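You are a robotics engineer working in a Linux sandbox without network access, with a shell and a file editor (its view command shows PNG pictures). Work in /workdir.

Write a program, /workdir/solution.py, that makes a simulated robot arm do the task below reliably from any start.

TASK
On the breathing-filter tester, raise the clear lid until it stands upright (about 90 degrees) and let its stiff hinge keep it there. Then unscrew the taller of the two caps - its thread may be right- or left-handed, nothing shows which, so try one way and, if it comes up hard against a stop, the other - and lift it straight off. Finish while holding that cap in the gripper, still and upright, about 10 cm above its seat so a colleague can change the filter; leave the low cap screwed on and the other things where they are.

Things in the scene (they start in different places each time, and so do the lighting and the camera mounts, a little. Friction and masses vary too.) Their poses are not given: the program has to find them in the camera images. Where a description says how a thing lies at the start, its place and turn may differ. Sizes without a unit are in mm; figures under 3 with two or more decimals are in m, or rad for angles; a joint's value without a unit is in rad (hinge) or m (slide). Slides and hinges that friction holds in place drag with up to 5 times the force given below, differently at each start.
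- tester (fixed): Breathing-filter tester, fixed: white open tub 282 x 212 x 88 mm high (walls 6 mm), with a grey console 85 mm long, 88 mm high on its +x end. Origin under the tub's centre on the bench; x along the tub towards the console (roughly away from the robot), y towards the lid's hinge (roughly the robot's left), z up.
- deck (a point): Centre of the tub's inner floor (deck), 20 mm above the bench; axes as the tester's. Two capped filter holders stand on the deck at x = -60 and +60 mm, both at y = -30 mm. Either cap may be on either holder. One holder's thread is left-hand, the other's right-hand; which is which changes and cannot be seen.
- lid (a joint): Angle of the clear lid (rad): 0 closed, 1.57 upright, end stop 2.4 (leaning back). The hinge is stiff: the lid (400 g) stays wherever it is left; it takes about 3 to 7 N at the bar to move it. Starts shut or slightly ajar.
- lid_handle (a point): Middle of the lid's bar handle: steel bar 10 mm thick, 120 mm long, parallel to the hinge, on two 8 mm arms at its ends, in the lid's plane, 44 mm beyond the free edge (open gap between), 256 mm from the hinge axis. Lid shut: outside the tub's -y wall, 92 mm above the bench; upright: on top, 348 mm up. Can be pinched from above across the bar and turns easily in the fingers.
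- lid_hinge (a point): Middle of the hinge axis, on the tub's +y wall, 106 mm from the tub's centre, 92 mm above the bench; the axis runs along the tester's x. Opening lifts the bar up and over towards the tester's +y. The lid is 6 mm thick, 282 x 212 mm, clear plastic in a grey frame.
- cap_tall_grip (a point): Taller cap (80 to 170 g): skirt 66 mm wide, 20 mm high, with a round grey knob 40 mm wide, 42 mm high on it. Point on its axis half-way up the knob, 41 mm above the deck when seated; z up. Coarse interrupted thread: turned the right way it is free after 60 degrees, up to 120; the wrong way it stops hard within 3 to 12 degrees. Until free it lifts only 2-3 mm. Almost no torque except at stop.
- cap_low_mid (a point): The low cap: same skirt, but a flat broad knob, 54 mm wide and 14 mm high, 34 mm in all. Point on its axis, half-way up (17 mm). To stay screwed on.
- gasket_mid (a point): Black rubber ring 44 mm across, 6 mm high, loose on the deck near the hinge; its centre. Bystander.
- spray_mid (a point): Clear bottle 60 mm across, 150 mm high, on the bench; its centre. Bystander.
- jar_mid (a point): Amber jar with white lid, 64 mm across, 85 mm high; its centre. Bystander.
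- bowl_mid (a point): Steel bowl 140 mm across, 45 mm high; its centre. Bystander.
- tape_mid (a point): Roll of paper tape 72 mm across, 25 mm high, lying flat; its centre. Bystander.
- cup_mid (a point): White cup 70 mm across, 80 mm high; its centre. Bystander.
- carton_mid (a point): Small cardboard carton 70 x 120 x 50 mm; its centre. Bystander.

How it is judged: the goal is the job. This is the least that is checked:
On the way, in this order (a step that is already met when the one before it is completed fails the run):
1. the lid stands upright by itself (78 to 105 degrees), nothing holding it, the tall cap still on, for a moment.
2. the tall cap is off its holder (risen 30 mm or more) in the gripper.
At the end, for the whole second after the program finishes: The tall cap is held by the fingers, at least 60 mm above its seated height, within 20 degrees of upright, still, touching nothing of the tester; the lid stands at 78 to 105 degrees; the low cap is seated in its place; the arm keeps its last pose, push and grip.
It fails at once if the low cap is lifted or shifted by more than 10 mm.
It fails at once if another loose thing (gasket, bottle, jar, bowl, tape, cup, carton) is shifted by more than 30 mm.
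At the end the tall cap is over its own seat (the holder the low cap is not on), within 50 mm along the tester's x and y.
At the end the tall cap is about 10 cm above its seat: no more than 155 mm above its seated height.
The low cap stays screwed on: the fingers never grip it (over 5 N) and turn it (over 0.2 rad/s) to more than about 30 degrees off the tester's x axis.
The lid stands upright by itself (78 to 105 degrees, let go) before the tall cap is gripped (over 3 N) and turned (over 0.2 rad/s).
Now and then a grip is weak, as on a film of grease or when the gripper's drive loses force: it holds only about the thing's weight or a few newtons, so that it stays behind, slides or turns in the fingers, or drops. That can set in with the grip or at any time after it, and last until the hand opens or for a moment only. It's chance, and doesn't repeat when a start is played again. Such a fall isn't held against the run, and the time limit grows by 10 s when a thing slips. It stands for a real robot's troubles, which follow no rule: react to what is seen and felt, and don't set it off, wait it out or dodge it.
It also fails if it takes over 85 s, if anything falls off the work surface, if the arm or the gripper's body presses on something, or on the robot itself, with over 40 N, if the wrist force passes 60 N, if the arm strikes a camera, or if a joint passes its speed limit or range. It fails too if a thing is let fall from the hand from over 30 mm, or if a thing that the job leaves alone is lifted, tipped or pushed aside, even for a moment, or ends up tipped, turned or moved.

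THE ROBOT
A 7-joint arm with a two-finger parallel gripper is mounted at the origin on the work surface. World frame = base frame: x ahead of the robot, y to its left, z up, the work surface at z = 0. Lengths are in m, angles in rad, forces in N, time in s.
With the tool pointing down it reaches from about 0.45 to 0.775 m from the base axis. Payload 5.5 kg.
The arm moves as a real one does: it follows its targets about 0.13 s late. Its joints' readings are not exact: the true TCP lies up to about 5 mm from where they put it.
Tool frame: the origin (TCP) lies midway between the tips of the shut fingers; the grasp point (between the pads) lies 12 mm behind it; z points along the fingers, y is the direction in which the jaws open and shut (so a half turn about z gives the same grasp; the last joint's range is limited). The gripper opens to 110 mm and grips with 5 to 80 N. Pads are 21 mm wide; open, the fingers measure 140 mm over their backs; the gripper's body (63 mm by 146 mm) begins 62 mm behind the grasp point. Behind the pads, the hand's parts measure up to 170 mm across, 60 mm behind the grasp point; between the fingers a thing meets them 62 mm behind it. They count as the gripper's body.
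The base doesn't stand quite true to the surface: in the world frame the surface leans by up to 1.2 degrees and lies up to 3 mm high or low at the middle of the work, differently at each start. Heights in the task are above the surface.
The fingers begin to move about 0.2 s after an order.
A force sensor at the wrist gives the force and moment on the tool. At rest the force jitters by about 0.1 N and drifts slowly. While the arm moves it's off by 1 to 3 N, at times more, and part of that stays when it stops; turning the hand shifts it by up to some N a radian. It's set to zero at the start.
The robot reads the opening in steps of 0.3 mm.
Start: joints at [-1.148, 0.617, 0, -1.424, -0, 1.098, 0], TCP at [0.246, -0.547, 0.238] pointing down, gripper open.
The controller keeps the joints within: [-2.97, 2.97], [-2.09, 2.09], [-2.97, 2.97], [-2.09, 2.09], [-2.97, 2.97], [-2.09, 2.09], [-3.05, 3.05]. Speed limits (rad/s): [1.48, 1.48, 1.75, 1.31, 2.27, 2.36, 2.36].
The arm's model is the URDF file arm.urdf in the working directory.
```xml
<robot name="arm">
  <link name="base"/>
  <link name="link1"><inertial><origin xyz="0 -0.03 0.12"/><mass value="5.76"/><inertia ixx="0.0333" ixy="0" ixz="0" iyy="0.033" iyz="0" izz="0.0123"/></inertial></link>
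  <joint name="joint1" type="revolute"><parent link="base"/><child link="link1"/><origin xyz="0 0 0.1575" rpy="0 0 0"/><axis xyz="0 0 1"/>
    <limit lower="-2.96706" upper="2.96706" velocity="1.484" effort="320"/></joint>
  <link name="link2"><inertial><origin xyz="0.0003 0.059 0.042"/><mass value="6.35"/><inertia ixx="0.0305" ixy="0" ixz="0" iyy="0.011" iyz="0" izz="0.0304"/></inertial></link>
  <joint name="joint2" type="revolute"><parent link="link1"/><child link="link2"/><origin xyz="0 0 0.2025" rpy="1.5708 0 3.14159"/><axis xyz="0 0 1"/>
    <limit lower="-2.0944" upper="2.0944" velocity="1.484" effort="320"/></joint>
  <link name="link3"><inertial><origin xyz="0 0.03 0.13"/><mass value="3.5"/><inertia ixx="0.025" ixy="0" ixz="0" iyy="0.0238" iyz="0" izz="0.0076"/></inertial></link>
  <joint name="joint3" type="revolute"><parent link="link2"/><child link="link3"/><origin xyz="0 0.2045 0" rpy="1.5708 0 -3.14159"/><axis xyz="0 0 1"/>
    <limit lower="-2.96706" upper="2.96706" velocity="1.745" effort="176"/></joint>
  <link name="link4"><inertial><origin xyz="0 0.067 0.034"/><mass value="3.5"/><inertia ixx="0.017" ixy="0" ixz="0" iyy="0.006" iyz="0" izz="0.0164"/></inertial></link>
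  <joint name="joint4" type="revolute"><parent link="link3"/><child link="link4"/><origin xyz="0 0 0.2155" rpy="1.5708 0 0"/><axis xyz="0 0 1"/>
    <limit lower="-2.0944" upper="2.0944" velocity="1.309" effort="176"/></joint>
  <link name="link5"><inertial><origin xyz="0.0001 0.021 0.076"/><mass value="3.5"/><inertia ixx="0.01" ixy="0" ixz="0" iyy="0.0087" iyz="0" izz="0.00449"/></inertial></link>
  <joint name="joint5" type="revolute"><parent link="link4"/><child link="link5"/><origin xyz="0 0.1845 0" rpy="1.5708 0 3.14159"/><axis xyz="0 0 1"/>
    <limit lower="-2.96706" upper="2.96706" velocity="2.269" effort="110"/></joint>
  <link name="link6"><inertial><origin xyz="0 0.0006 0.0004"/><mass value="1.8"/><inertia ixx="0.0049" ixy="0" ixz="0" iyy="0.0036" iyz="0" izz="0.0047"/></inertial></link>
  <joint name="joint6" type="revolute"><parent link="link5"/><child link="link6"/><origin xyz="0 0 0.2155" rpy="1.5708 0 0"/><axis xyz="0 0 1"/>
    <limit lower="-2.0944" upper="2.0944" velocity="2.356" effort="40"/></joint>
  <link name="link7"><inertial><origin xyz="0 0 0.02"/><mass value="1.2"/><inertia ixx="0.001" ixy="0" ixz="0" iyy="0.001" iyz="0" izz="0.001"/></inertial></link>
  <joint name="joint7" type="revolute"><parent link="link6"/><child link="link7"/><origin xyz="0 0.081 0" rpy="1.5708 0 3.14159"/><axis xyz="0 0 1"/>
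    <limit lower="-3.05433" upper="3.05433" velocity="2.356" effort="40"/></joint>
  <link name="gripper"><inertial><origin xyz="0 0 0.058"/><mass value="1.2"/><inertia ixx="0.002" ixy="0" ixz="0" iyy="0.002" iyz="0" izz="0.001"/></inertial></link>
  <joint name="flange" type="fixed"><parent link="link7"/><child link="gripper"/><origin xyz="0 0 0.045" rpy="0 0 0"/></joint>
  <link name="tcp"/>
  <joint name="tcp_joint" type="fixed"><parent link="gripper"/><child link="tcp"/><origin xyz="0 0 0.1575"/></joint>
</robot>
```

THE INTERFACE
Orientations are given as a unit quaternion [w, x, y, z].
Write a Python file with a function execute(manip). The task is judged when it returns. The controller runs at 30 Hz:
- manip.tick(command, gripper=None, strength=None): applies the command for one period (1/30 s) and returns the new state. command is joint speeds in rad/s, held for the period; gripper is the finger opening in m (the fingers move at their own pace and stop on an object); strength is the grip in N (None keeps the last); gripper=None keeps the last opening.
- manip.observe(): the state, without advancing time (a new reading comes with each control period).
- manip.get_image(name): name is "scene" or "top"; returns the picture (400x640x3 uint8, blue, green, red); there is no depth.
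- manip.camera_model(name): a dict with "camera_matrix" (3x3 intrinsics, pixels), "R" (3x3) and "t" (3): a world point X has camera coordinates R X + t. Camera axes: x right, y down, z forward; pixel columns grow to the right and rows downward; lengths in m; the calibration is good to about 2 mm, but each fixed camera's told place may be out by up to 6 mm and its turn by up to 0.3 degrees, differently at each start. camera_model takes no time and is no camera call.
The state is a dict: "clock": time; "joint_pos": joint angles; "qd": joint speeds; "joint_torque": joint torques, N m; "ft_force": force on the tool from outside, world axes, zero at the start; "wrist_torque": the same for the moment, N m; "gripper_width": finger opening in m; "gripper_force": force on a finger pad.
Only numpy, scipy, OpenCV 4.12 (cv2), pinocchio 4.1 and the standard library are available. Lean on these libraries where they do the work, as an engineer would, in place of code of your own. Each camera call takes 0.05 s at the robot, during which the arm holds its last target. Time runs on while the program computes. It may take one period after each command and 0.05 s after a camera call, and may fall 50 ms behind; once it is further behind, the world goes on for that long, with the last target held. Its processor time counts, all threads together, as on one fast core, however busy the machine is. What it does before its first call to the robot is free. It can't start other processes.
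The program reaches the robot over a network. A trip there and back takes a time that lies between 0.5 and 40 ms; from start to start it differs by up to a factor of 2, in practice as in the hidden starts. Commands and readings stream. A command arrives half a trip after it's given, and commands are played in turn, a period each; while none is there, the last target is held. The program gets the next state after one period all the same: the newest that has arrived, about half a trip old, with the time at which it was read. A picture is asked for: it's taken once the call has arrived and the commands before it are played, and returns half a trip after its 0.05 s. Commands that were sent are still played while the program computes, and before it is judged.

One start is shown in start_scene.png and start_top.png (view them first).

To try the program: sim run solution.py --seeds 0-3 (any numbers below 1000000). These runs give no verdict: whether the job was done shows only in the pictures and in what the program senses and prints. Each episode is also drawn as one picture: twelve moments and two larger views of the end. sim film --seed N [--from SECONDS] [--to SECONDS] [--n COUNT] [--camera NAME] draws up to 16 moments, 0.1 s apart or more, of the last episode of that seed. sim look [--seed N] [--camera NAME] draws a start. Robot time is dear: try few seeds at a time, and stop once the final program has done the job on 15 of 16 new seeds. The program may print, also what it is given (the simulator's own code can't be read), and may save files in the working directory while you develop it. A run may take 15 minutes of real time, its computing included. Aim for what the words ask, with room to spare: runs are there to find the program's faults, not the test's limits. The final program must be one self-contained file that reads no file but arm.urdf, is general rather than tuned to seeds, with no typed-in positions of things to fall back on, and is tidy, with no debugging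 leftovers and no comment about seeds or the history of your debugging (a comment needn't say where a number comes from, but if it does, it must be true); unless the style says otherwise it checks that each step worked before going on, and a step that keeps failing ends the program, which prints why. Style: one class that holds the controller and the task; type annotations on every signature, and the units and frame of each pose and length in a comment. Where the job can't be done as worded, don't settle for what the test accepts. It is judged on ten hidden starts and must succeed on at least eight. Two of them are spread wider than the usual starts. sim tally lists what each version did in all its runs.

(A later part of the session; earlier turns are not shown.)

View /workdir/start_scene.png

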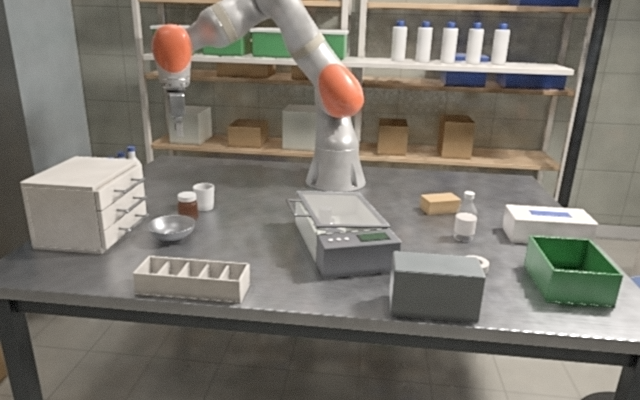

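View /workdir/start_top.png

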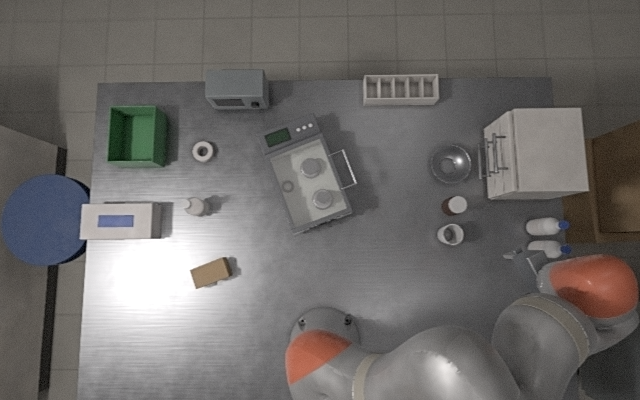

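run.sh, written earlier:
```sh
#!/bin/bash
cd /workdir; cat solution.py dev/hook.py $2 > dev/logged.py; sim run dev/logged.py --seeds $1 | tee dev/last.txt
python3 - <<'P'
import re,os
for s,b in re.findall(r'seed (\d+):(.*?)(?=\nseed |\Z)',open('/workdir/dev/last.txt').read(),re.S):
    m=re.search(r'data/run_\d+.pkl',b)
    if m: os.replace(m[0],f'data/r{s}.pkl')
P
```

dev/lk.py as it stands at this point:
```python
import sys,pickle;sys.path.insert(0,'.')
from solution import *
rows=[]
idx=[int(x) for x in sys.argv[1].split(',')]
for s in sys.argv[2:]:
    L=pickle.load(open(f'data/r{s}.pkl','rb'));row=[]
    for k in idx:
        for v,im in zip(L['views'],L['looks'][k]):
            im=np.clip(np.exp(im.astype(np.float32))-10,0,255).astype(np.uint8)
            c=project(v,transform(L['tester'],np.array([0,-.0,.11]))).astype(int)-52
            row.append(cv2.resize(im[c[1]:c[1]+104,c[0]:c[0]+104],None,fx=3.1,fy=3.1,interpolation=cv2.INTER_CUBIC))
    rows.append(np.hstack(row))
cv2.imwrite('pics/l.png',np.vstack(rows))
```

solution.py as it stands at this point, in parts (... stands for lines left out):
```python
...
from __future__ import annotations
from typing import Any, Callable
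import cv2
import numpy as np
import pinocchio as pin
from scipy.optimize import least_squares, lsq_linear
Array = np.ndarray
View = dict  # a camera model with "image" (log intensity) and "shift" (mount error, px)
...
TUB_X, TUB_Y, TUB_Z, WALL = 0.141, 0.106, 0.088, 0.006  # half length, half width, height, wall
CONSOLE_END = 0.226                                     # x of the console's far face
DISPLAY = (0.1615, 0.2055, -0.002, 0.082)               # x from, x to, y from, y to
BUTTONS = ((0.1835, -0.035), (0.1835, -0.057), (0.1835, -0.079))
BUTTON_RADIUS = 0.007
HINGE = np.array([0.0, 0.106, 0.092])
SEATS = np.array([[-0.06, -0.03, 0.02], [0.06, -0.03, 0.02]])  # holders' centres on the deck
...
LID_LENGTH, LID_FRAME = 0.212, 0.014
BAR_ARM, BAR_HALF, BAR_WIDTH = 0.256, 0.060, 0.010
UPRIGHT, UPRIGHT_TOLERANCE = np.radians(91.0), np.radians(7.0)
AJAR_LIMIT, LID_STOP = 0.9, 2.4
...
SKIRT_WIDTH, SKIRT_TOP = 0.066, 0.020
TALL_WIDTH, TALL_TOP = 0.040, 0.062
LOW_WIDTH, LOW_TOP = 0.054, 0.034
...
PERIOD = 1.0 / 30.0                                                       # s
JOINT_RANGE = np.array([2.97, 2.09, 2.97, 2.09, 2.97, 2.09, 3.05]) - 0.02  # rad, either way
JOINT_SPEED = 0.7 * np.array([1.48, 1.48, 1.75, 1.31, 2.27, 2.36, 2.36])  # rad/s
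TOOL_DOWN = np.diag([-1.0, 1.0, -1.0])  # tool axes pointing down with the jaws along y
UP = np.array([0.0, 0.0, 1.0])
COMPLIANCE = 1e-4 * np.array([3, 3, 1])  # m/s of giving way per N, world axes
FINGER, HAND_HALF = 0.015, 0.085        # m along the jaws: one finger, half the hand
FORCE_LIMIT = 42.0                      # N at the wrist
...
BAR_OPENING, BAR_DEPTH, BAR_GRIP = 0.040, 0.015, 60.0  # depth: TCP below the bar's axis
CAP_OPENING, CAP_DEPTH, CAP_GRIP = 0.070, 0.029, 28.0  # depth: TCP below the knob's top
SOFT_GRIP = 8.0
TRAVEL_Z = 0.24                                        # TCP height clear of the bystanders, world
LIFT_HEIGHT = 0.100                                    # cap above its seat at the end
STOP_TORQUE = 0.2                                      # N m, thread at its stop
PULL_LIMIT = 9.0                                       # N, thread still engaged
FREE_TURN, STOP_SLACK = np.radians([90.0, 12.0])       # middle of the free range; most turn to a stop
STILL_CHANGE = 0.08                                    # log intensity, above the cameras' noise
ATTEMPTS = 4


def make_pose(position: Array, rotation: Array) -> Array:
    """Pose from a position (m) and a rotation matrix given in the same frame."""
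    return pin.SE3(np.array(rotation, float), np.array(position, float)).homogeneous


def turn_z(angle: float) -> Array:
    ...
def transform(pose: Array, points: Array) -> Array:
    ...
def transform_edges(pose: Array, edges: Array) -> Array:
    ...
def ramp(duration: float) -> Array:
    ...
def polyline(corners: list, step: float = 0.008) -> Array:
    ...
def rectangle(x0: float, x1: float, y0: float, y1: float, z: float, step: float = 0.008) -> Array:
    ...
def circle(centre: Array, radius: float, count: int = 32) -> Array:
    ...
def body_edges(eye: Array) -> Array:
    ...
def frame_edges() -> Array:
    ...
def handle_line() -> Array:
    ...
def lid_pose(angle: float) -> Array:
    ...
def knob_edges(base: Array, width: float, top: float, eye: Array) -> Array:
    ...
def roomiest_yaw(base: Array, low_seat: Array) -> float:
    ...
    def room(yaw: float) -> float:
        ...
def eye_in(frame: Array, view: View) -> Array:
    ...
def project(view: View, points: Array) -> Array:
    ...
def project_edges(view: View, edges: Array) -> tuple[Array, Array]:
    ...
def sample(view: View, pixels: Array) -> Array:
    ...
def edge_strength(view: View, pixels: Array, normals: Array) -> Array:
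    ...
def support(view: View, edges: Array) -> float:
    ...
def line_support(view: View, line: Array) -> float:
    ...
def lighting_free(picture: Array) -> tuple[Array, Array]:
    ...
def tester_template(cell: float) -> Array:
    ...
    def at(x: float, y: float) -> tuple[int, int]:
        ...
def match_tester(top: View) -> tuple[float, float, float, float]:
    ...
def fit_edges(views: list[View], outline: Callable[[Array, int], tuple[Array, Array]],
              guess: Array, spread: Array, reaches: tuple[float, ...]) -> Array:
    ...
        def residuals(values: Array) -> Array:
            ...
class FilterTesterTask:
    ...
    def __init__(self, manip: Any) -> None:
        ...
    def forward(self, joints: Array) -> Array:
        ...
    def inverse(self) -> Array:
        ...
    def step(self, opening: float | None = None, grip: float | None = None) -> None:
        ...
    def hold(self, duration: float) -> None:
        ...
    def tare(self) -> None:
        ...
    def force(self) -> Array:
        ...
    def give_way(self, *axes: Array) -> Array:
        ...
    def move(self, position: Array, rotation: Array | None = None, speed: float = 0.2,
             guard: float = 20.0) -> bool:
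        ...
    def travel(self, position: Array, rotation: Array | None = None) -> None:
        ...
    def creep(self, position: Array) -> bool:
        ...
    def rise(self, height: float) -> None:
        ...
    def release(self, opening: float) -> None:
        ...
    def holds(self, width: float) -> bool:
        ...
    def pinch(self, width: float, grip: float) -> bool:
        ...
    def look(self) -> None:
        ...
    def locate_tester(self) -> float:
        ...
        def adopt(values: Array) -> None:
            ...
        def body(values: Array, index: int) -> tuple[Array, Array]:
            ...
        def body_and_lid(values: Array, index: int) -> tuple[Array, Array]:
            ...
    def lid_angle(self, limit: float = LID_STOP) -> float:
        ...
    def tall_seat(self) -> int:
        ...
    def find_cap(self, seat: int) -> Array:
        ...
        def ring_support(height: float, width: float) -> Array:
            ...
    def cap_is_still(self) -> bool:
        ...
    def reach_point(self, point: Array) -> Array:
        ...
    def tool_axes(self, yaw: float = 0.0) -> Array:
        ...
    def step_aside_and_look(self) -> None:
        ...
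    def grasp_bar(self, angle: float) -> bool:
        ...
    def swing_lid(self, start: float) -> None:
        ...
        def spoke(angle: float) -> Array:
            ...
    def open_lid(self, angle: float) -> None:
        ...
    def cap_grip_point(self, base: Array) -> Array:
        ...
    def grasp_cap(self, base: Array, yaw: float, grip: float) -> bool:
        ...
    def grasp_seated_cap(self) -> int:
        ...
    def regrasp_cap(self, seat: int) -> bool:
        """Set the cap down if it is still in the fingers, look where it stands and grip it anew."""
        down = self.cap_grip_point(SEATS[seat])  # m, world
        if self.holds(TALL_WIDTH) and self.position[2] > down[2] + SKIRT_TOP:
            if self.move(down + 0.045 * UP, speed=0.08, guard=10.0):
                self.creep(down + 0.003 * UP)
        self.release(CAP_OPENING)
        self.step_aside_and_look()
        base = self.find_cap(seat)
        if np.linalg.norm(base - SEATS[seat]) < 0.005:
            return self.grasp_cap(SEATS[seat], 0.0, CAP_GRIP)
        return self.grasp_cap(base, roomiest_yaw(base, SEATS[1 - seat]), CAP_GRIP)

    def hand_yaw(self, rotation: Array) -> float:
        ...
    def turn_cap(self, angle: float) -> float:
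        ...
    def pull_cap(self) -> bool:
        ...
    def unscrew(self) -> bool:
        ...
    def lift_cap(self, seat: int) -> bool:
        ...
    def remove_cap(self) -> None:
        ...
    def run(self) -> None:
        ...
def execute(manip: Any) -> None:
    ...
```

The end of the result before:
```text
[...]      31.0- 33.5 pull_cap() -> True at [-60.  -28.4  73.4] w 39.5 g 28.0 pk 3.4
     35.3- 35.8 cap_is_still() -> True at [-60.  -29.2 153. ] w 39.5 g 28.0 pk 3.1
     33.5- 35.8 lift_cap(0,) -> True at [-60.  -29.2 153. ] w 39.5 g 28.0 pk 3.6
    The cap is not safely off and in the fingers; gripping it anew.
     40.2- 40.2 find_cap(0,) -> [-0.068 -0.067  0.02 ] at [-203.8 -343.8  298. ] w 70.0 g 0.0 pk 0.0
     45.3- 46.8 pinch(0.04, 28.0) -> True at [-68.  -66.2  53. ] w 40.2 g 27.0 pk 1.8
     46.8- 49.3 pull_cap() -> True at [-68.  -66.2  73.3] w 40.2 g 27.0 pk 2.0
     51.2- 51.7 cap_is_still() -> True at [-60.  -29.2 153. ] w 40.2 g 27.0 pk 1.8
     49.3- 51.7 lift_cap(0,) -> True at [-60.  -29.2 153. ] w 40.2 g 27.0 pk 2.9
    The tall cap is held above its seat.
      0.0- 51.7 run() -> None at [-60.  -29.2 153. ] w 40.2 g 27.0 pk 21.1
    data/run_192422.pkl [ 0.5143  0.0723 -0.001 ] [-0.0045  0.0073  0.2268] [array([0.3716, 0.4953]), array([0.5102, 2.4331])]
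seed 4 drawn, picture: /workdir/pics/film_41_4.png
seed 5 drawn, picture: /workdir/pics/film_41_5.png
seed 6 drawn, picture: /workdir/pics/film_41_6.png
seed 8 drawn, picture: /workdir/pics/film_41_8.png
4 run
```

```bash
cd /workdir; sed -i 's/SEATS\[seat\]) < 0.005:/SEATS[seat]) < 0.008:/' solution.py; python3 dev/lk.py 1,4,-1 4 5 6 8; python3 - <<'E'
import pickle
from solution import *
for s in (4,5,6,7,8,11,12,21):
    L=pickle.load(open(f'data/r{s}.pkl','rb'));v=L['views'][1];p=L['rows'][-1][1:4]-.033*UP
    c,r=project(v,p).round().astype(int);a,b=[L['looks'][k][1].astype(np.float32) for k in(-3,-2)]
    def m(dy):
        ch=cv2.GaussianBlur((a[r-10:r+12,c-13:c+14]-b[r-10+dy:r+12+dy,c-13:c+14]).mean(2),(0,0),1);return round(float(np.abs(ch-np.median(ch)).max()),3)
    t=FilterTesterTask.__new__(FilterTesterTask);t.tester=L['tester'];t.lid_frame,t.handle=frame_edges(),handle_line()
    t.views=[dict(v,image=im.astype(np.float32)) for v,im in zip(L['views'],L['looks'][-1])]
    R=np.array(L['rows'])
    print(s,'still',m(0),'1px',m(1),'end lid',np.degrees(t.lid_angle()).round(),'max q',np.abs(R[:,16:23]).max(0).round(2))
E
sed -n 18,60p solution.py; sed -n '/^class/,$p' solution.py; awk 'length>100' solution.py
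```

View /workdir/pics/l.png

```text
4 still 0.041 1px 0.375 end lid 89.0 max q [1.15 0.74 0.   1.82 0.   1.48 1.9 ]
5 still 0.033 1px 0.427 end lid 89.0 max q [1.15 0.86 0.   1.86 0.01 1.45 1.87]
6 still 0.034 1px 0.342 end lid 92.0 max q [1.15 0.66 0.   2.   0.   1.38 1.72]
7 still 0.013 1px 0.305 end lid 88.0 max q [1.15 0.66 0.   2.   0.02 1.41 2.2 ]
8 still 0.022 1px 0.203 end lid 90.0 max q [1.15 0.72 0.   1.94 0.01 1.39 1.72]
11 still 0.044 1px 0.424 end lid 90.0 max q [1.15 0.64 0.   2.07 0.01 1.36 1.7 ]
12 still 0.014 1px 0.266 end lid 91.0 max q [1.15 0.84 0.   1.7  0.01 1.59 2.04]
21 still 0.012 1px 0.313 end lid 92.0 max q [1.15 0.9  0.   1.86 0.01 1.5  2.09]

Array = np.ndarray
View = dict  # a camera model with "image" (log intensity) and "shift" (mount error, px)

# Tester: lengths in m, tester frame.
TUB_X, TUB_Y, TUB_Z, WALL = 0.141, 0.106, 0.088, 0.006  # half length, half width, height, wall
CONSOLE_END = 0.226                                     # x of the console's far face
DISPLAY = (0.1615, 0.2055, -0.002, 0.082)               # x from, x to, y from, y to
BUTTONS = ((0.1835, -0.035), (0.1835, -0.057), (0.1835, -0.079))
BUTTON_RADIUS = 0.007
HINGE = np.array([0.0, 0.106, 0.092])
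SEATS = np.array([[-0.06, -0.03, 0.02], [0.06, -0.03, 0.02]])  # holders' centres on the deck

# Lid: lengths in m, lid frame; angles in rad from shut.
LID_LENGTH, LID_FRAME = 0.212, 0.014
BAR_ARM, BAR_HALF, BAR_WIDTH = 0.256, 0.060, 0.010
UPRIGHT, UPRIGHT_TOLERANCE = np.radians(91.0), np.radians(7.0)
AJAR_LIMIT, LID_STOP = 0.9, 2.4

# Caps: lengths in m, heights above the cap's underside.
SKIRT_WIDTH, SKIRT_TOP = 0.066, 0.020
TALL_WIDTH, TALL_TOP = 0.040, 0.062
LOW_WIDTH, LOW_TOP = 0.054, 0.034

# Robot.
PERIOD = 1.0 / 30.0                                                       # s
JOINT_RANGE = np.array([2.97, 2.09, 2.97, 2.09, 2.97, 2.09, 3.05]) - 0.02  # rad, either way
JOINT_SPEED = 0.7 * np.array([1.48, 1.48, 1.75, 1.31, 2.27, 2.36, 2.36])  # rad/s
TOOL_DOWN = np.diag([-1.0, 1.0, -1.0])  # tool axes pointing down with the jaws along y
UP = np.array([0.0, 0.0, 1.0])
COMPLIANCE = 1e-4 * np.array([3, 3, 1])  # m/s of giving way per N, world axes
FINGER, HAND_HALF = 0.015, 0.085        # m along the jaws: one finger, half the hand
FORCE_LIMIT = 42.0                      # N at the wrist

# Handling: openings and distances in m, grips in N.
BAR_OPENING, BAR_DEPTH, BAR_GRIP = 0.040, 0.015, 60.0  # depth: TCP below the bar's axis
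CAP_OPENING, CAP_DEPTH, CAP_GRIP = 0.070, 0.029, 28.0  # depth: TCP below the knob's top
SOFT_GRIP = 8.0
TRAVEL_Z = 0.24                                        # TCP height clear of the bystanders, world
LIFT_HEIGHT = 0.100                                    # cap above its seat at the end
STOP_TORQUE = 0.2                                      # N m, thread at its stop
PULL_LIMIT = 9.0                                       # N, thread still engaged
FREE_TURN, STOP_SLACK = np.radians([90.0, 12.0])       # middle of the free range; most turn to a stop
class FilterTesterTask:
    """The arm's controller and the task.  A step that keeps failing raises RuntimeError."""

    def __init__(self, manip: Any) -> None:
        self.model = pin.buildModelFromUrdf("arm.urdf")
        self.data = self.model.createData()
        self.tcp_frame = self.model.getFrameId("tcp")
        self.lid_frame, self.handle = frame_edges(), handle_line()
        self.manip = manip
        self.state = manip.observe()
        self.views: list[View] = [dict(manip.camera_model(name), name=name, shift=np.zeros(2))
                                  for name in ("top", "scene")]
        self.joints = np.array(self.state["joint_pos"])  # commanded, rad
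        start = self.forward(self.joints)
        self.position = start[:3, 3].copy()              # commanded TCP, m, world
        self.rotation = start[:3, :3].copy()             # commanded tool axes, world
        self.force_zero = np.zeros(3)                    # N, world
        self.torque_zero = np.zeros(3)                   # N m, world
        self.tester = np.eye(4)                          # pose as the cameras see it, m, world
        self.touch_offset = np.zeros(3)                  # felt minus seen position, m, world

    # ---------------------------------------------------------------- controller

    def forward(self, joints: Array) -> Array:
        """Tool pose (m, world) at the joint angles (rad)."""
        pin.framesForwardKinematics(self.model, self.data, joints)
        return self.data.oMf[self.tcp_frame].homogeneous

    def inverse(self) -> Array:
        """Joint angles (rad) for the commanded tool pose; at a joint limit the tool leans."""
        weights = np.array([1.0, 1.0, 1.0, 0.03, 0.03, 0.1])
        posture = 0.001 * np.diag([1.0, 1.0, 100.0, 1.0, 1.0, 1.0, 1.0])  # keeps the elbow up
        joints = self.joints.copy()
        for _ in range(3):
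            pose = self.forward(joints)
            error = np.r_[self.position - pose[:3, 3], pin.log3(self.rotation @ pose[:3, :3].T)]
            jacobian = pin.computeFrameJacobian(self.model, self.data, joints, self.tcp_frame,
                                                pin.LOCAL_WORLD_ALIGNED)
            joints += lsq_linear(np.vstack([weights[:, None] * jacobian, posture]),
                                 np.r_[weights * error, np.zeros(7)], method="bvls",
                                 bounds=(-JOINT_RANGE - joints, JOINT_RANGE - joints)).x
        return joints

    def step(self, opening: float | None = None, grip: float | None = None) -> None:
        """One period towards the commanded pose, optionally with an opening (m) and grip (N)."""
        speeds = (self.inverse() - self.joints) / PERIOD
        speeds /= max(1.0, np.max(np.abs(speeds) / JOINT_SPEED))
        self.joints = self.joints + speeds * PERIOD
        self.state = self.manip.tick(speeds, gripper=opening, strength=grip)

    def hold(self, duration: float) -> None:
        """Keep the commanded pose for the duration (s)."""
        for _ in ramp(duration):
            self.step()

    def tare(self) -> None:
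        """Let the arm settle and take the wrist sensor's reading as its zero."""
        self.hold(0.25)
        readings = []
        for _ in range(5):
            self.step()
            readings.append([self.state["ft_force"], self.state["wrist_torque"]])
        self.force_zero, self.torque_zero = np.mean(readings, axis=0)

    def force(self) -> Array:
        """Force on the tool since the last tare (N, world)."""
        return self.state["ft_force"] - self.force_zero

    def give_way(self, *axes: Array) -> Array:
        """One period's shift (m, world) that eases the contact force along the unit axes."""
        directions = np.array(axes)
        load = directions @ self.force()
        load -= np.clip(load, -0.7, 0.7)
        return PERIOD * (load * (directions ** 2 @ COMPLIANCE)) @ directions

    def move(self, position: Array, rotation: Array | None = None, speed: float = 0.2,
             guard: float = 20.0) -> bool:
        """Move the TCP straight to a position (m, world) at a mean speed (m/s).

        If the force changes by more than the guard (N), back away and return False.
        """
        start, start_rotation = self.position.copy(), self.rotation.copy()
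        start_force = self.force()
        turn = np.zeros(3) if rotation is None else pin.log3(rotation @ start_rotation.T)
        distance = np.linalg.norm(position - start)
        for share in ramp(max(distance / speed, np.linalg.norm(turn) / 0.95, 0.4)):
            self.position = start + share * (position - start)
            self.rotation = pin.exp3(share * turn) @ start_rotation
            self.step()
            if np.linalg.norm(self.force() - start_force) > guard:
                touched = self.forward(self.state["joint_pos"])[:3, 3]
                self.position = touched + 0.004 * (start - position) / max(distance, 0.004)
                self.hold(0.4)
                return False
        return True

    def travel(self, position: Array, rotation: Array | None = None) -> None:
        """Move the TCP through free space to a position (m, world)."""
        if not self.move(position, rotation):
            raise RuntimeError("the hand met something where the way should have been free")

    def creep(self, position: Array) -> bool:
        """Move the TCP slowly to a position (m, world); False if it touches something first."""
        self.hold(0.2)
        return self.move(position, speed=0.022, guard=7.0)

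    def rise(self, height: float) -> None:
        """Go straight up until the TCP is at least at the height (m, world)."""
        if self.position[2] < height:
            self.travel(np.r_[self.position[:2], height])

    def release(self, opening: float) -> None:
        """Open the fingers to the opening (m) and wait for them."""
        for _ in ramp(2.0):
            self.step(opening, 20.0)
            if self.state["gripper_width"] > opening - 0.003:
                return
        raise RuntimeError("the fingers do not open")

    def holds(self, width: float) -> bool:
        """Whether the fingers stand on something of about this width (m)."""
        return abs(self.state["gripper_width"] - width) < 0.005

    def pinch(self, width: float, grip: float) -> bool:
        """Close softly on a thing of the width (m), centre the jaws on it, then grip (N)."""
        self.tare()
        jaws = self.rotation[:, 1]
        widths = []
        for _ in ramp(4.0):
            self.position = self.position + 1.7 * self.give_way(jaws)
            self.step(0.0, SOFT_GRIP)
            widths.append(self.state["gripper_width"])
            if len(widths) > 15 and np.ptp(widths[-5:]) < 0.0004 and abs(self.force() @ jaws) < 2.0:
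                break
        if not self.holds(width):
            return False
        for _ in ramp(0.5):
            self.position = self.position + self.give_way(jaws)
            self.step(0.0, grip)
        return self.holds(width)

    # ---------------------------------------------------------------- perception

    def look(self) -> None:
        """Renew both views, averaging a few pictures against noise."""
        for view in self.views:
            pictures = [self.manip.get_image(view["name"]) for _ in range(3)]
            view["image"] = np.log(np.mean(pictures, axis=0, dtype=np.float32) + 10.0)

    def locate_tester(self) -> float:
        """Find the tester's pose and the cameras' mount errors; return the lid's angle (rad)."""
        for _ in range(ATTEMPTS):
            self.look()
            score, x, y, yaw = match_tester(self.views[0])
            if score > 0.45:
                break
        else:
            raise RuntimeError("the tester was not found in the top view")
        self.tester = make_pose(np.array([x, y, 0.0]), turn_z(yaw))
        bodies = [body_edges(eye_in(self.tester, view)) for view in self.views]

        # Position (m) and roll, pitch, yaw (rad) in the world, lid angle (rad), view shifts (px).
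        values = np.array([x, y, 0.0, 0.0, 0.0, yaw, 0.0, 0.0, 0.0, 0.0, 0.0])
        spread = np.array([1e3, 1e3, 0.0007, 0.005, 0.005, 1e3, 1e3, 0.45, 0.45, 0.6, 0.6])

        def adopt(values: Array) -> None:
            """Take the tester's pose and the view shifts from the parameters."""
            self.tester = make_pose(values[:3], pin.rpy.rpyToMatrix(values[3:6]))
            self.views[0]["shift"], self.views[1]["shift"] = values[7:9], values[9:11]

        def body(values: Array, index: int) -> tuple[Array, Array]:
            """Outline (px) of the fixed parts in one view."""
            adopt(values)
            return project_edges(self.views[index], transform_edges(self.tester, bodies[index]))

        def body_and_lid(values: Array, index: int) -> tuple[Array, Array]:
            """Outline (px) of the whole tester in one view."""
            adopt(values)
            edges = np.vstack([bodies[index], transform_edges(lid_pose(values[6]), self.lid_frame)])
            return project_edges(self.views[index], transform_edges(self.tester, edges))

        values = fit_edges(self.views[:1], body, values, spread, (3.0, 2.0))
        shifts = np.mgrid[-7:8, -7:8].reshape(2, -1).T  # px
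        pixels, normals = body(values, 1)
        strength = edge_strength(self.views[1], pixels + shifts[:, None], normals)
        values[9:11] += shifts[strength.mean(axis=1).argmax()]
        values = fit_edges(self.views, body, values, spread, (2.0, 1.5))
        adopt(values)
        values[6] = self.lid_angle(AJAR_LIMIT)
        values = fit_edges(self.views, body_and_lid, values, spread, (2.0, 1.5, 1.2))
        adopt(values)
        return self.lid_angle(AJAR_LIMIT)

    def lid_angle(self, limit: float = LID_STOP) -> float:
        """The lid angle (rad), up to the limit, that both views bear out best."""
        angles = np.arange(0.0, limit, 0.01)
        scores = []
        for angle in angles:
            lid = self.tester @ lid_pose(angle)  # m, world
            frame, handle = transform_edges(lid, self.lid_frame), transform_edges(lid, self.handle)
            scores.append(sum(support(view, frame) + line_support(view, handle)
                              for view in self.views))
        return float(angles[np.argmax(scores)])

    def tall_seat(self) -> int:
        """Index of the seat on which the views show the tall cap."""
        scores = [0.0, 0.0]
        for seat in (0, 1):
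            for view in self.views:
                eye = eye_in(self.tester, view)
                edges = np.vstack([knob_edges(SEATS[seat], TALL_WIDTH, TALL_TOP, eye),
                                   knob_edges(SEATS[1 - seat], LOW_WIDTH, LOW_TOP, eye)])
                scores[seat] += support(view, transform_edges(self.tester, edges))
        return int(np.argmax(scores))

    def find_cap(self, seat: int) -> Array:
        """Underside (m, tester frame) of the tall cap, on its seat or standing near it."""
        limit_x, limit_y = np.array([TUB_X, TUB_Y]) - WALL - SKIRT_WIDTH / 2
        places = np.array([(x, y, SEATS[seat, 2]) for x in np.arange(-limit_x, limit_x, 0.002)
                           for y in np.arange(-limit_y, limit_y, 0.002)])
        places = places[np.linalg.norm(places - SEATS[1 - seat], axis=1) > LOW_WIDTH]
        top = self.views[0]

        def ring_support(height: float, width: float) -> Array:
            """The top view's support for a ring of this height and width (m) at every place."""
            ring = circle(height * UP, width / 2)
            _, normals = project_edges(top, transform_edges(self.tester, ring))
            pixels = project(top, transform(self.tester, places[:, None] + ring[:, :3]))
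            return edge_strength(top, pixels, normals).mean(axis=1)

        scores = ring_support(SKIRT_TOP, SKIRT_WIDTH) + ring_support(TALL_TOP, TALL_WIDTH)
        face = np.vstack([circle(TALL_TOP * UP, radius, 12)[:, :3] for radius in (0.008, 0.015)])
        low_face = SEATS[1 - seat] + face + (LOW_TOP - TALL_TOP) * UP
        knob_grey = sample(top, project(top, transform(self.tester, low_face))).mean(axis=0)
        greys = sample(top, project(top, transform(self.tester, places[:, None] + face)))
        scores -= 2.0 * np.abs(greys - knob_grey).mean(axis=(1, 2))  # both knobs are the same grey
        best = np.argsort(scores)[-200:]
        eye = eye_in(self.tester, self.views[1])
        for index in best:
            edges = knob_edges(places[index], TALL_WIDTH, TALL_TOP, eye)
            scores[index] += support(self.views[1], transform_edges(self.tester, edges))
        return places[np.argmax(scores)]

    def cap_is_still(self) -> bool:
        """Whether the held cap's skirt stays put in the scene view for half a second."""
        scene = self.views[1]
        underside = self.position - self.touch_offset - (TALL_TOP - CAP_DEPTH) * UP  # m, world
        column, row = project(scene, underside).round().astype(int)
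        patch = np.s_[row - 10:row + 12, column - 13:column + 14]  # px
        self.look()
        before = scene["image"][patch]
        self.hold(0.2)
        self.look()
        change = cv2.GaussianBlur((scene["image"][patch] - before).mean(axis=2), (0, 0), 1.0)
        return bool(np.abs(change - np.median(change)).max() < STILL_CHANGE)

    # ---------------------------------------------------------------- task

    def reach_point(self, point: Array) -> Array:
        """Where the arm must aim (m, world) for a point of the tester (m, tester frame)."""
        return transform(self.tester, point) + self.touch_offset

    def tool_axes(self, yaw: float = 0.0) -> Array:
        """Tool axes (world) pointing at the deck, the jaws a yaw (rad) off the tester's y."""
        return self.tester[:3, :3] @ turn_z(yaw) @ TOOL_DOWN

    def step_aside_and_look(self) -> None:
        """Swing the raised hand out of the cameras' way, to the handle's side, and look."""
        self.rise(TRAVEL_Z)
        bearing = np.arctan2(self.tester[1, 3], self.tester[0, 3]) - 0.8
        aside = turn_z(bearing) @ np.array([0.5, 0.0, max(self.position[2], 0.3)])  # m, world
        self.travel(aside, self.tool_axes())
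        self.hold(0.2)
        self.look()

    def grasp_bar(self, angle: float) -> bool:
        """Come down on the bar of the lid standing at the angle (rad) and pinch it."""
        bar = self.reach_point(transform(lid_pose(angle), np.array([0.0, -BAR_ARM, 0.0])))
        above = bar + 0.03 * UP  # m, world
        self.step(BAR_OPENING, 20.0)
        self.rise(max(TRAVEL_Z, above[2]))
        self.travel(np.r_[above[:2], max(TRAVEL_Z, above[2])], self.tool_axes())
        self.travel(above)
        goal = bar - BAR_DEPTH * UP  # m, world
        for _ in range(2):
            if not self.creep(goal):
                break
            if self.pinch(BAR_WIDTH, BAR_GRIP) and self.state["gripper_width"] > 0.83 * BAR_WIDTH:
                return True
            # Too narrow an opening means the bar lies behind the pads; none, beyond the tips.
            too_deep = self.state["gripper_width"] > 0.2 * BAR_WIDTH
            goal = self.position + (0.008 if too_deep else -0.008) * UP
            self.release(BAR_OPENING)
        return False

    def swing_lid(self, start: float) -> None:
        """Carry the bar round the hinge from the start angle (rad) until upright or lost."""
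        def spoke(angle: float) -> Array:
            """Unit vector (world) from the hinge to the bar."""
            return -(self.tester @ lid_pose(angle))[:3, 1]

        centre = self.position - BAR_ARM * spoke(start)  # of the TCP's arc, m, world
        for share in np.r_[ramp(0.6 + abs(UPRIGHT - start) / 0.35), np.ones(8)]:
            swung = share * (UPRIGHT - start)
            outward = spoke(start + swung)
            rolled = 0.3 * BAR_WIDTH * abs(swung)  # m: the bar part rolls, part slides on the pads
            centre += 1.7 * self.give_way(outward, self.tester[:3, 0])
            self.position = centre + BAR_ARM * outward + rolled * UP
            self.step()
            if not self.holds(BAR_WIDTH) or np.linalg.norm(self.state["ft_force"]) > FORCE_LIMIT:
                print("The bar slipped or the lid jammed.")
                break
        self.position = self.forward(self.state["joint_pos"])[:3, 3]

    def open_lid(self, angle: float) -> None:
        """Raise the lid from the angle (rad), let go, and see that it stands upright."""
        for _ in range(ATTEMPTS):
            if self.grasp_bar(angle):
                self.swing_lid(angle)
            else:
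                print("The fingers missed the bar.")
            self.release(BAR_OPENING)
            self.rise(self.position[2] + 0.06)
            self.step_aside_and_look()
            angle = self.lid_angle()
            print(f"The lid stands at {np.degrees(angle):.0f} degrees.")
            if abs(angle - UPRIGHT) < UPRIGHT_TOLERANCE:
                return
        raise RuntimeError("the lid could not be left upright")

    def cap_grip_point(self, base: Array) -> Array:
        """TCP position (m, world) on a tall cap with its underside at base (m, tester frame)."""
        return self.reach_point(base + (TALL_TOP - CAP_DEPTH) * UP)

    def grasp_cap(self, base: Array, yaw: float, grip: float) -> bool:
        """Come down on the cap at base (m, tester frame), jaws at the yaw (rad), and grip (N)."""
        goal = self.cap_grip_point(base)  # m, world
        self.step(CAP_OPENING, 20.0)
        self.travel(np.r_[goal[:2], TRAVEL_Z], self.tool_axes(yaw))
        self.travel(goal + (CAP_DEPTH + 0.02) * UP)
        return self.creep(goal) and self.pinch(TALL_WIDTH, grip)

    def grasp_seated_cap(self) -> int:
        """Grip the tall cap on its axis and return its seat.

        Two pinches at right angles centre the hand; the knob's width confirms the choice of cap.
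        """
        seat = self.tall_seat()
        for _ in range(ATTEMPTS):
            if self.grasp_cap(SEATS[seat], -np.pi / 2, SOFT_GRIP):
                self.release(CAP_OPENING)
                self.travel(self.position, self.tool_axes())
                if self.pinch(TALL_WIDTH, CAP_GRIP):
                    self.touch_offset += self.position - self.cap_grip_point(SEATS[seat])
                    return seat
            print("The fingers did not find the tall knob on this seat.")
            self.release(CAP_OPENING)
            self.rise(TRAVEL_Z)
            seat = 1 - seat
        raise RuntimeError("the tall cap could not be gripped on either seat")

    def regrasp_cap(self, seat: int) -> bool:
        """Set the cap down if it is still in the fingers, look where it stands and grip it anew."""
        down = self.cap_grip_point(SEATS[seat])  # m, world
        if self.holds(TALL_WIDTH) and self.position[2] > down[2] + SKIRT_TOP:
            if self.move(down + 0.045 * UP, speed=0.08, guard=10.0):
                self.creep(down + 0.003 * UP)
        self.release(CAP_OPENING)
        self.step_aside_and_look()
        base = self.find_cap(seat)
        if np.linalg.norm(base - SEATS[seat]) < 0.008:
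            return self.grasp_cap(SEATS[seat], 0.0, CAP_GRIP)
        return self.grasp_cap(base, roomiest_yaw(base, SEATS[1 - seat]), CAP_GRIP)

    def hand_yaw(self, rotation: Array) -> float:
        """Angle (rad) of the jaws off the tester's y, for the tool axes (world)."""
        jaws = self.tester[:3, :3].T @ rotation[:, 1]
        return float(np.arctan2(-jaws[0], jaws[1]))

    def turn_cap(self, angle: float) -> float:
        """Turn the hand by the angle (rad), or ease off at a stop; return how far it went (rad)."""
        start, way = self.hand_yaw(self.rotation), np.sign(angle)
        turned = 0.0
        while turned < abs(angle):
            turned += PERIOD * min(0.15 + 1.5 * turned, 0.8, 0.1 + 4.0 * (abs(angle) - turned))
            self.rotation = self.tool_axes(start + way * turned)
            self.position = self.position + self.give_way(*np.eye(3))
            self.step()
            if -way * (self.state["wrist_torque"] - self.torque_zero)[2] > STOP_TORQUE:
                reached = self.hand_yaw(self.forward(self.state["joint_pos"])[:3, :3])
                self.rotation = self.tool_axes(reached - 0.06 * way)
                break
        for _ in ramp(0.3):
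            self.position = self.position + self.give_way(*np.eye(3))
            self.step()
        return turned

    def pull_cap(self) -> bool:
        """Draw the cap clear of its thread; if that still holds, go back and return False."""
        start = self.position.copy()
        axis = self.tester[:3, 2]
        while (risen := (self.position - start) @ axis) < SKIRT_TOP:
            speed = 0.004 if risen < 0.005 else 0.012  # m/s, slowest through the thread's play
            self.position = self.position + speed * PERIOD * axis + self.give_way(*np.eye(3)[:2])
            self.step()
            if self.force() @ axis < -PULL_LIMIT:
                self.position = self.forward(self.state["joint_pos"])[:3, 3] - 0.001 * axis
                self.hold(0.3)
                return False
        return True

    def unscrew(self) -> bool:
        """Try one way and, if that does not free the cap, the other; True once it is drawn off."""
        if self.turn_cap(FREE_TURN) > 2 * STOP_SLACK and self.pull_cap():
            return True
        self.turn_cap(-FREE_TURN - STOP_SLACK / 2)
        return self.pull_cap()

    def lift_cap(self, seat: int) -> bool:
        """Bring the cap to rest above the seat; False if it is lost, sliding or weakly held."""
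        if not self.move(self.cap_grip_point(SEATS[seat] + LIFT_HEIGHT * UP), speed=0.06):
            return False
        self.hold(0.4)
        return (self.cap_is_still() and self.holds(TALL_WIDTH)
                and self.state["gripper_force"] > CAP_GRIP / 2)

    def remove_cap(self) -> None:
        """Unscrew the tall cap and hold it above its seat, gripping it anew after a slip."""
        seat = self.grasp_seated_cap()
        if self.unscrew() and self.lift_cap(seat):
            return
        for _ in range(ATTEMPTS - 1):
            print("The cap is not safely off and in the fingers; gripping it anew.")
            free = self.regrasp_cap(seat) and (self.pull_cap() or self.unscrew())
            if free and self.lift_cap(seat):
                return
        raise RuntimeError("the tall cap could not be taken off and held")

    def run(self) -> None:
        """The whole job."""
        self.open_lid(self.locate_tester())
        self.remove_cap()
        print("The tall cap is held above its seat.")


def execute(manip: Any) -> None:
    """Entry point: do the task, or print why it had to stop."""
    cv2.setNumThreads(1)
    try:
        FilterTesterTask(manip).run()
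    except RuntimeError as reason:
        print(f"Stopped: {reason}.")
FREE_TURN, STOP_SLACK = np.radians([90.0, 12.0])       # middle of the free range; most turn to a stop
```

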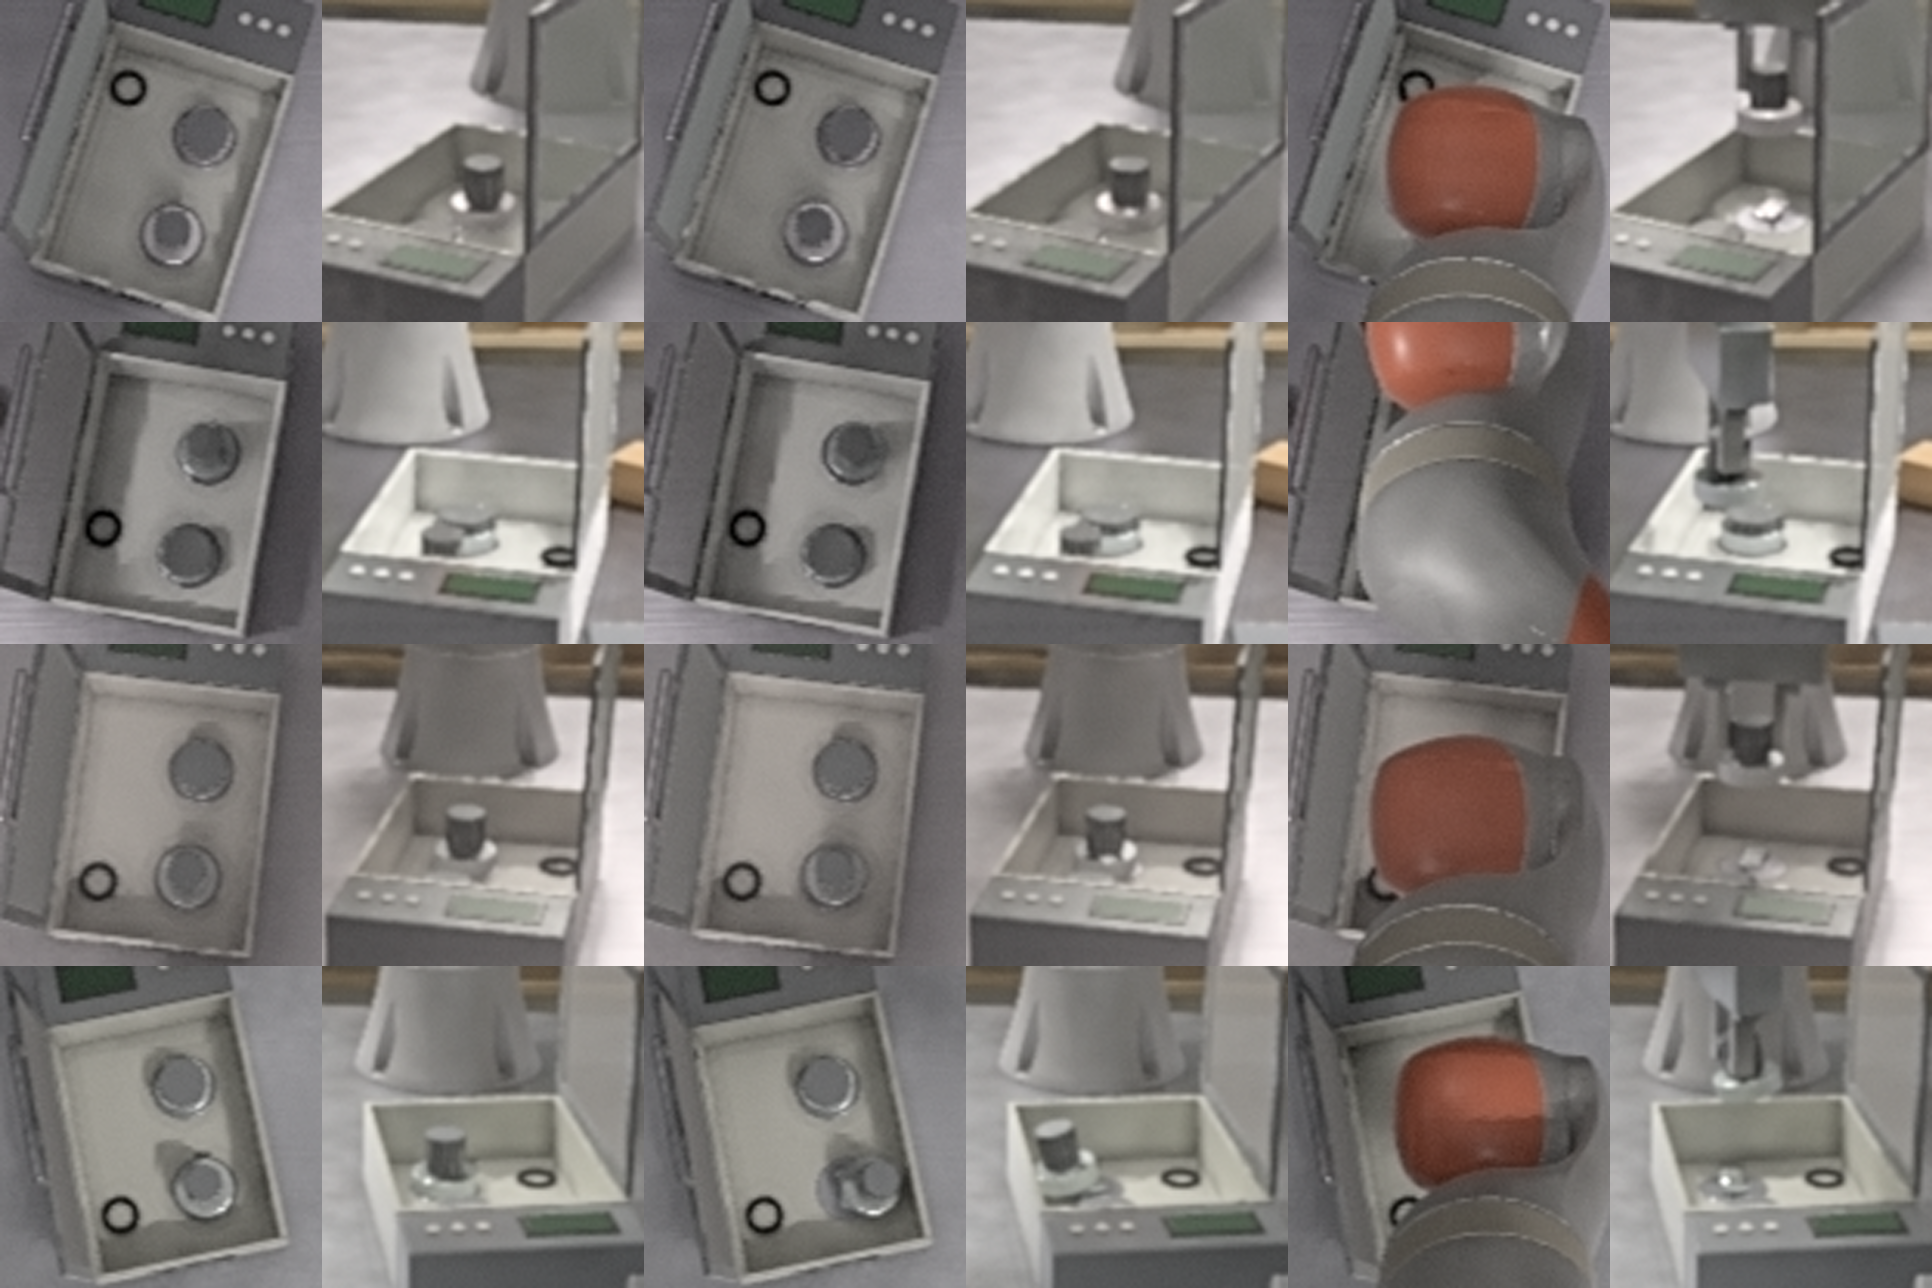

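```bash
cd /workdir; python3 - <<'E'
s=open('solution.py').read()
def rep(a,b,n=1):
    global s
    assert s.count(a)==n,a
    s=s.replace(a,b)
def between(a,b,c):
    global s
    i=s.index(a);j=s.index(b,i);s=s[:i]+c+s[j:]
between("# Robot.","def make_pose",'''# Robot.
PERIOD = 1.0 / 30.0                                                        # s
JOINT_RANGE = np.array([2.97, 2.09, 2.97, 2.09, 2.97, 2.09, 3.05]) - 0.01  # rad, either way
JOINT_SPEED = 0.7 * np.array([1.48, 1.48, 1.75, 1.31, 2.27, 2.36, 2.36])   # rad/s
UP = np.array([0.0, 0.0, 1.0])
TOOL_DOWN = np.diag([-1.0, 1.0, -1.0])   # tool axes pointing down with the jaws along y
COMPLIANCE = 1e-4 * np.array([3, 3, 1])  # m/s of giving way per N, world axes
FINGER, HAND_HALF = 0.015, 0.085         # m along the tool's y: one finger, half the hand

# Handling: openings and distances in m, grips in N.
BAR_OPENING, BAR_DEPTH, BAR_GRIP = 0.040, 0.015, 60.0  # depth: TCP below the bar's axis
CAP_OPENING, CAP_DEPTH, CAP_GRIP = 0.070, 0.029, 28.0  # depth: TCP below the knob's top
SOFT_GRIP = 8.0
TRAVEL_Z = 0.24                # TCP height clear of the bystanders, world
LIFT_HEIGHT = 0.100            # cap above its seat at the end
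JAM_FORCE = 42.0               # N, lid not following the hand
STOP_TORQUE = 0.2              # N m, thread at its stop
PULL_LIMIT = 9.0               # N, thread still engaged
FREE_TURN = np.radians(90.0)   # middle of the range in which the cap is free
STOP_SLACK = np.radians(12.0)  # longest turn to the stop the wrong way
STILL_CHANGE = 0.12            # log intensity, well above the cameras' noise
ATTEMPTS = 4


''')
rep("> FORCE_LIMIT","> JAM_FORCE")
rep("""            if -way * (self.state["wrist_torque"] - self.torque_zero)[2] > STOP_TORQUE:
                reached = self.hand_yaw(self.forward(self.state["joint_pos"])[:3, :3])
                self.rotation = self.tool_axes(reached - 0.06 * way)
""","""            axes = self.forward(self.state["joint_pos"])[:3, :3]  # of the tool, world
            if way * (self.state["wrist_torque"] - self.torque_zero) @ axes[:, 2] > STOP_TORQUE:
                self.rotation = self.tool_axes(self.hand_yaw(axes) - 0.06 * way)
""")
rep("""        print("The tall cap is held above its seat.")
""","""        angle = self.lid_angle()
        if abs(angle - UPRIGHT) > 1.5 * UPRIGHT_TOLERANCE:
            raise RuntimeError(f"the lid has moved to {np.degrees(angle):.0f} degrees")
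        print(f"The tall cap is held above its seat, the lid at {np.degrees(angle):.0f} degrees.")
""")
rep("start = self.forward(self.joints)\n","start = self.forward(self.joints)                # tool pose, m, world\n")
rep("self.position.copy(), self.rotation.copy()\n","self.position.copy(), self.rotation.copy()  # m, world\n")
rep('''touched = self.forward(self.state["joint_pos"])[:3, 3]\n''','''touched = self.forward(self.state["joint_pos"])[:3, 3]  # m, world\n''')
rep("        start = self.position.copy()\n","        start = self.position.copy()  # m, world\n")
open('solution.py','w').write(s)
E
printf '\nJOINT_RANGE[3]=1.97\n' > dev/lean.py; dev/run.sh 11,0 dev/lean.py | grep -v creep
```

```text
seed 11: ran (54.07 s, 0.36 s of it while the program computed)
  peaks (forces smoothed over 0.04 s; joint_speed as a share of its limit): {'wrist_N': 19.4, 'joint_speed': 0.7}
  printed:
      0.0-  0.0 locate_tester() -> 0.3 at [ -45.6 -499.8  236.5] w 110.5 g 0.0 pk 0.0
      5.5-  7.6 pinch(0.01, 60.0) -> True at [   0.  -132.2  152.7] w 9.1 g 60.0 pk 17.3
      7.6- 12.2 swing_lid(0.3,) -> None at [ -2.6 115.4 338.9] w 9.1 g 60.0 pk 12.6
    The lid stands at 89 degrees.
     15.7- 15.7 tall_seat() -> 0 at [ -72.8 -377.8  397.1] w 39.9 g 0.0 pk 0.0
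     21.1- 22.6 pinch(0.04, 8.0) -> True at [-60.1 -30.   53. ] w 41.8 g 8.3 pk 10.9
     24.6- 26.1 pinch(0.04, 28.0) -> True at [-60.1 -30.   53. ] w 39.9 g 5.1 pk 2.8
     26.1- 29.2 turn_cap(1.571,) -> 1.5709531776009953 at [-60.1 -29.9  53. ] w 41.1 g 5.1 pk 2.3
     29.2- 31.8 pull_cap() -> True at [-60.  -29.8  73.3] w 39.9 g 5.1 pk 1.8
     33.5- 34.0 cap_is_still() -> True at [-60.1 -30.  153. ] w 0.3 g 0.0 pk 0.8
     31.8- 34.0 lift_cap(0,) -> False at [-60.1 -30.  153. ] w 0.3 g 0.0 pk 10.4
    The cap is not safely off and in the fingers; gripping it anew.
     37.2- 37.2 find_cap(0,) -> [-0.064 -0.031  0.02 ] at [ -72.8 -377.4  299.5] w 70.0 g 0.0 pk 0.0
     42.5- 44.0 pinch(0.04, 28.0) -> True at [-60.1 -29.9  53. ] w 39.5 g 28.0 pk 3.5
     44.0- 45.0 pull_cap() -> False at [-59.3 -29.7  54.5] w 39.5 g 27.9 pk 19.2
     45.0- 47.4 turn_cap(1.571,) -> 1.1982682034258902 at [-59.6 -29.9  55.9] w 39.5 g 28.0 pk 19.8
     47.4- 50.0 pull_cap() -> True at [-59.6 -29.9  76.1] w 39.5 g 28.0 pk 3.3
     51.6- 52.1 cap_is_still() -> True at [-60.1 -30.  153. ] w 39.5 g 28.0 pk 1.6
     50.0- 52.1 lift_cap(0,) -> True at [-60.1 -30.  153. ] w 39.5 g 28.0 pk 2.7
    The tall cap is held above its seat, the lid at 89 degrees.
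      0.0- 52.1 run() -> None at [-60.1 -30.  153. ] w 39.5 g 28.0 pk 19.8
    data/run_109473.pkl [ 0.4729 -0.1004 -0.0009] [-0.0038  0.0003 -0.3785] [array([-0.9199,  0.2588]), array([-1.7305,  0.5949])]
seed 0: ran (36.83 s, 0.43 s of it while the program computed)
  peaks (forces smoothed over 0.04 s; joint_speed as a share of its limit): {'wrist_N': 16.88, 'joint_speed': 0.7}
  printed:
      0.0-  0.0 locate_tester() -> 0.26 at [ -42.4 -542.6  237.4] w 110.5 g 0.0 pk 0.0
      5.9-  7.6 pinch(0.01, 60.0) -> True at [   0.  -138.7  142.8] w 9.1 g 60.0 pk 15.9
      7.6- 12.2 swing_lid(0.26,) -> None at [  0.4 108.7 343.5] w 9.1 g 60.0 pk 19.6
    The lid stands at 90 degrees.
     15.7- 15.7 tall_seat() -> 0 at [ -47.1 -383.9  404. ] w 39.9 g 0.0 pk 0.0
     21.1- 22.6 pinch(0.04, 8.0) -> True at [-60. -30.  53.] w 40.8 g 7.8 pk 1.6
     24.6- 26.1 pinch(0.04, 28.0) -> True at [-60.  -29.8  53. ] w 39.9 g 27.8 pk 4.5
     26.1- 26.9 turn_cap(1.571,) -> 0.10789281794113673 at [-60.3 -29.2  53.1] w 39.5 g 27.8 pk 11.4
     26.9- 30.2 turn_cap(-1.676,) -> 1.6759355211142806 at [-60.2 -28.7  55.5] w 39.5 g 27.8 pk 14.4
     30.2- 32.7 pull_cap() -> True at [-59.  -28.2  75.8] w 39.5 g 27.8 pk 4.6
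     34.4- 34.9 cap_is_still() -> True at [-60.  -29.8 153. ] w 39.5 g 27.8 pk 2.3
     32.7- 34.9 lift_cap(0,) -> True at [-60.  -29.8 153. ] w 39.5 g 27.8 pk 3.7
    The tall cap is held above its seat, the lid at 88 degrees.
      0.0- 34.9 run() -> None at [-60.  -29.8 153. ] w 39.5 g 27.8 pk 19.6
    data/run_152202.pkl [ 0.4904 -0.0605  0.0006] [ 0.001   0.0003 -0.3871] [array([-0.0267, -0.4798]), array([-0.2103, -1.5201])]
seed 0 drawn, picture: /workdir/pics/film_43_0.png
seed 11 drawn, picture: /workdir/pics/film_43_11.png
2 run
```

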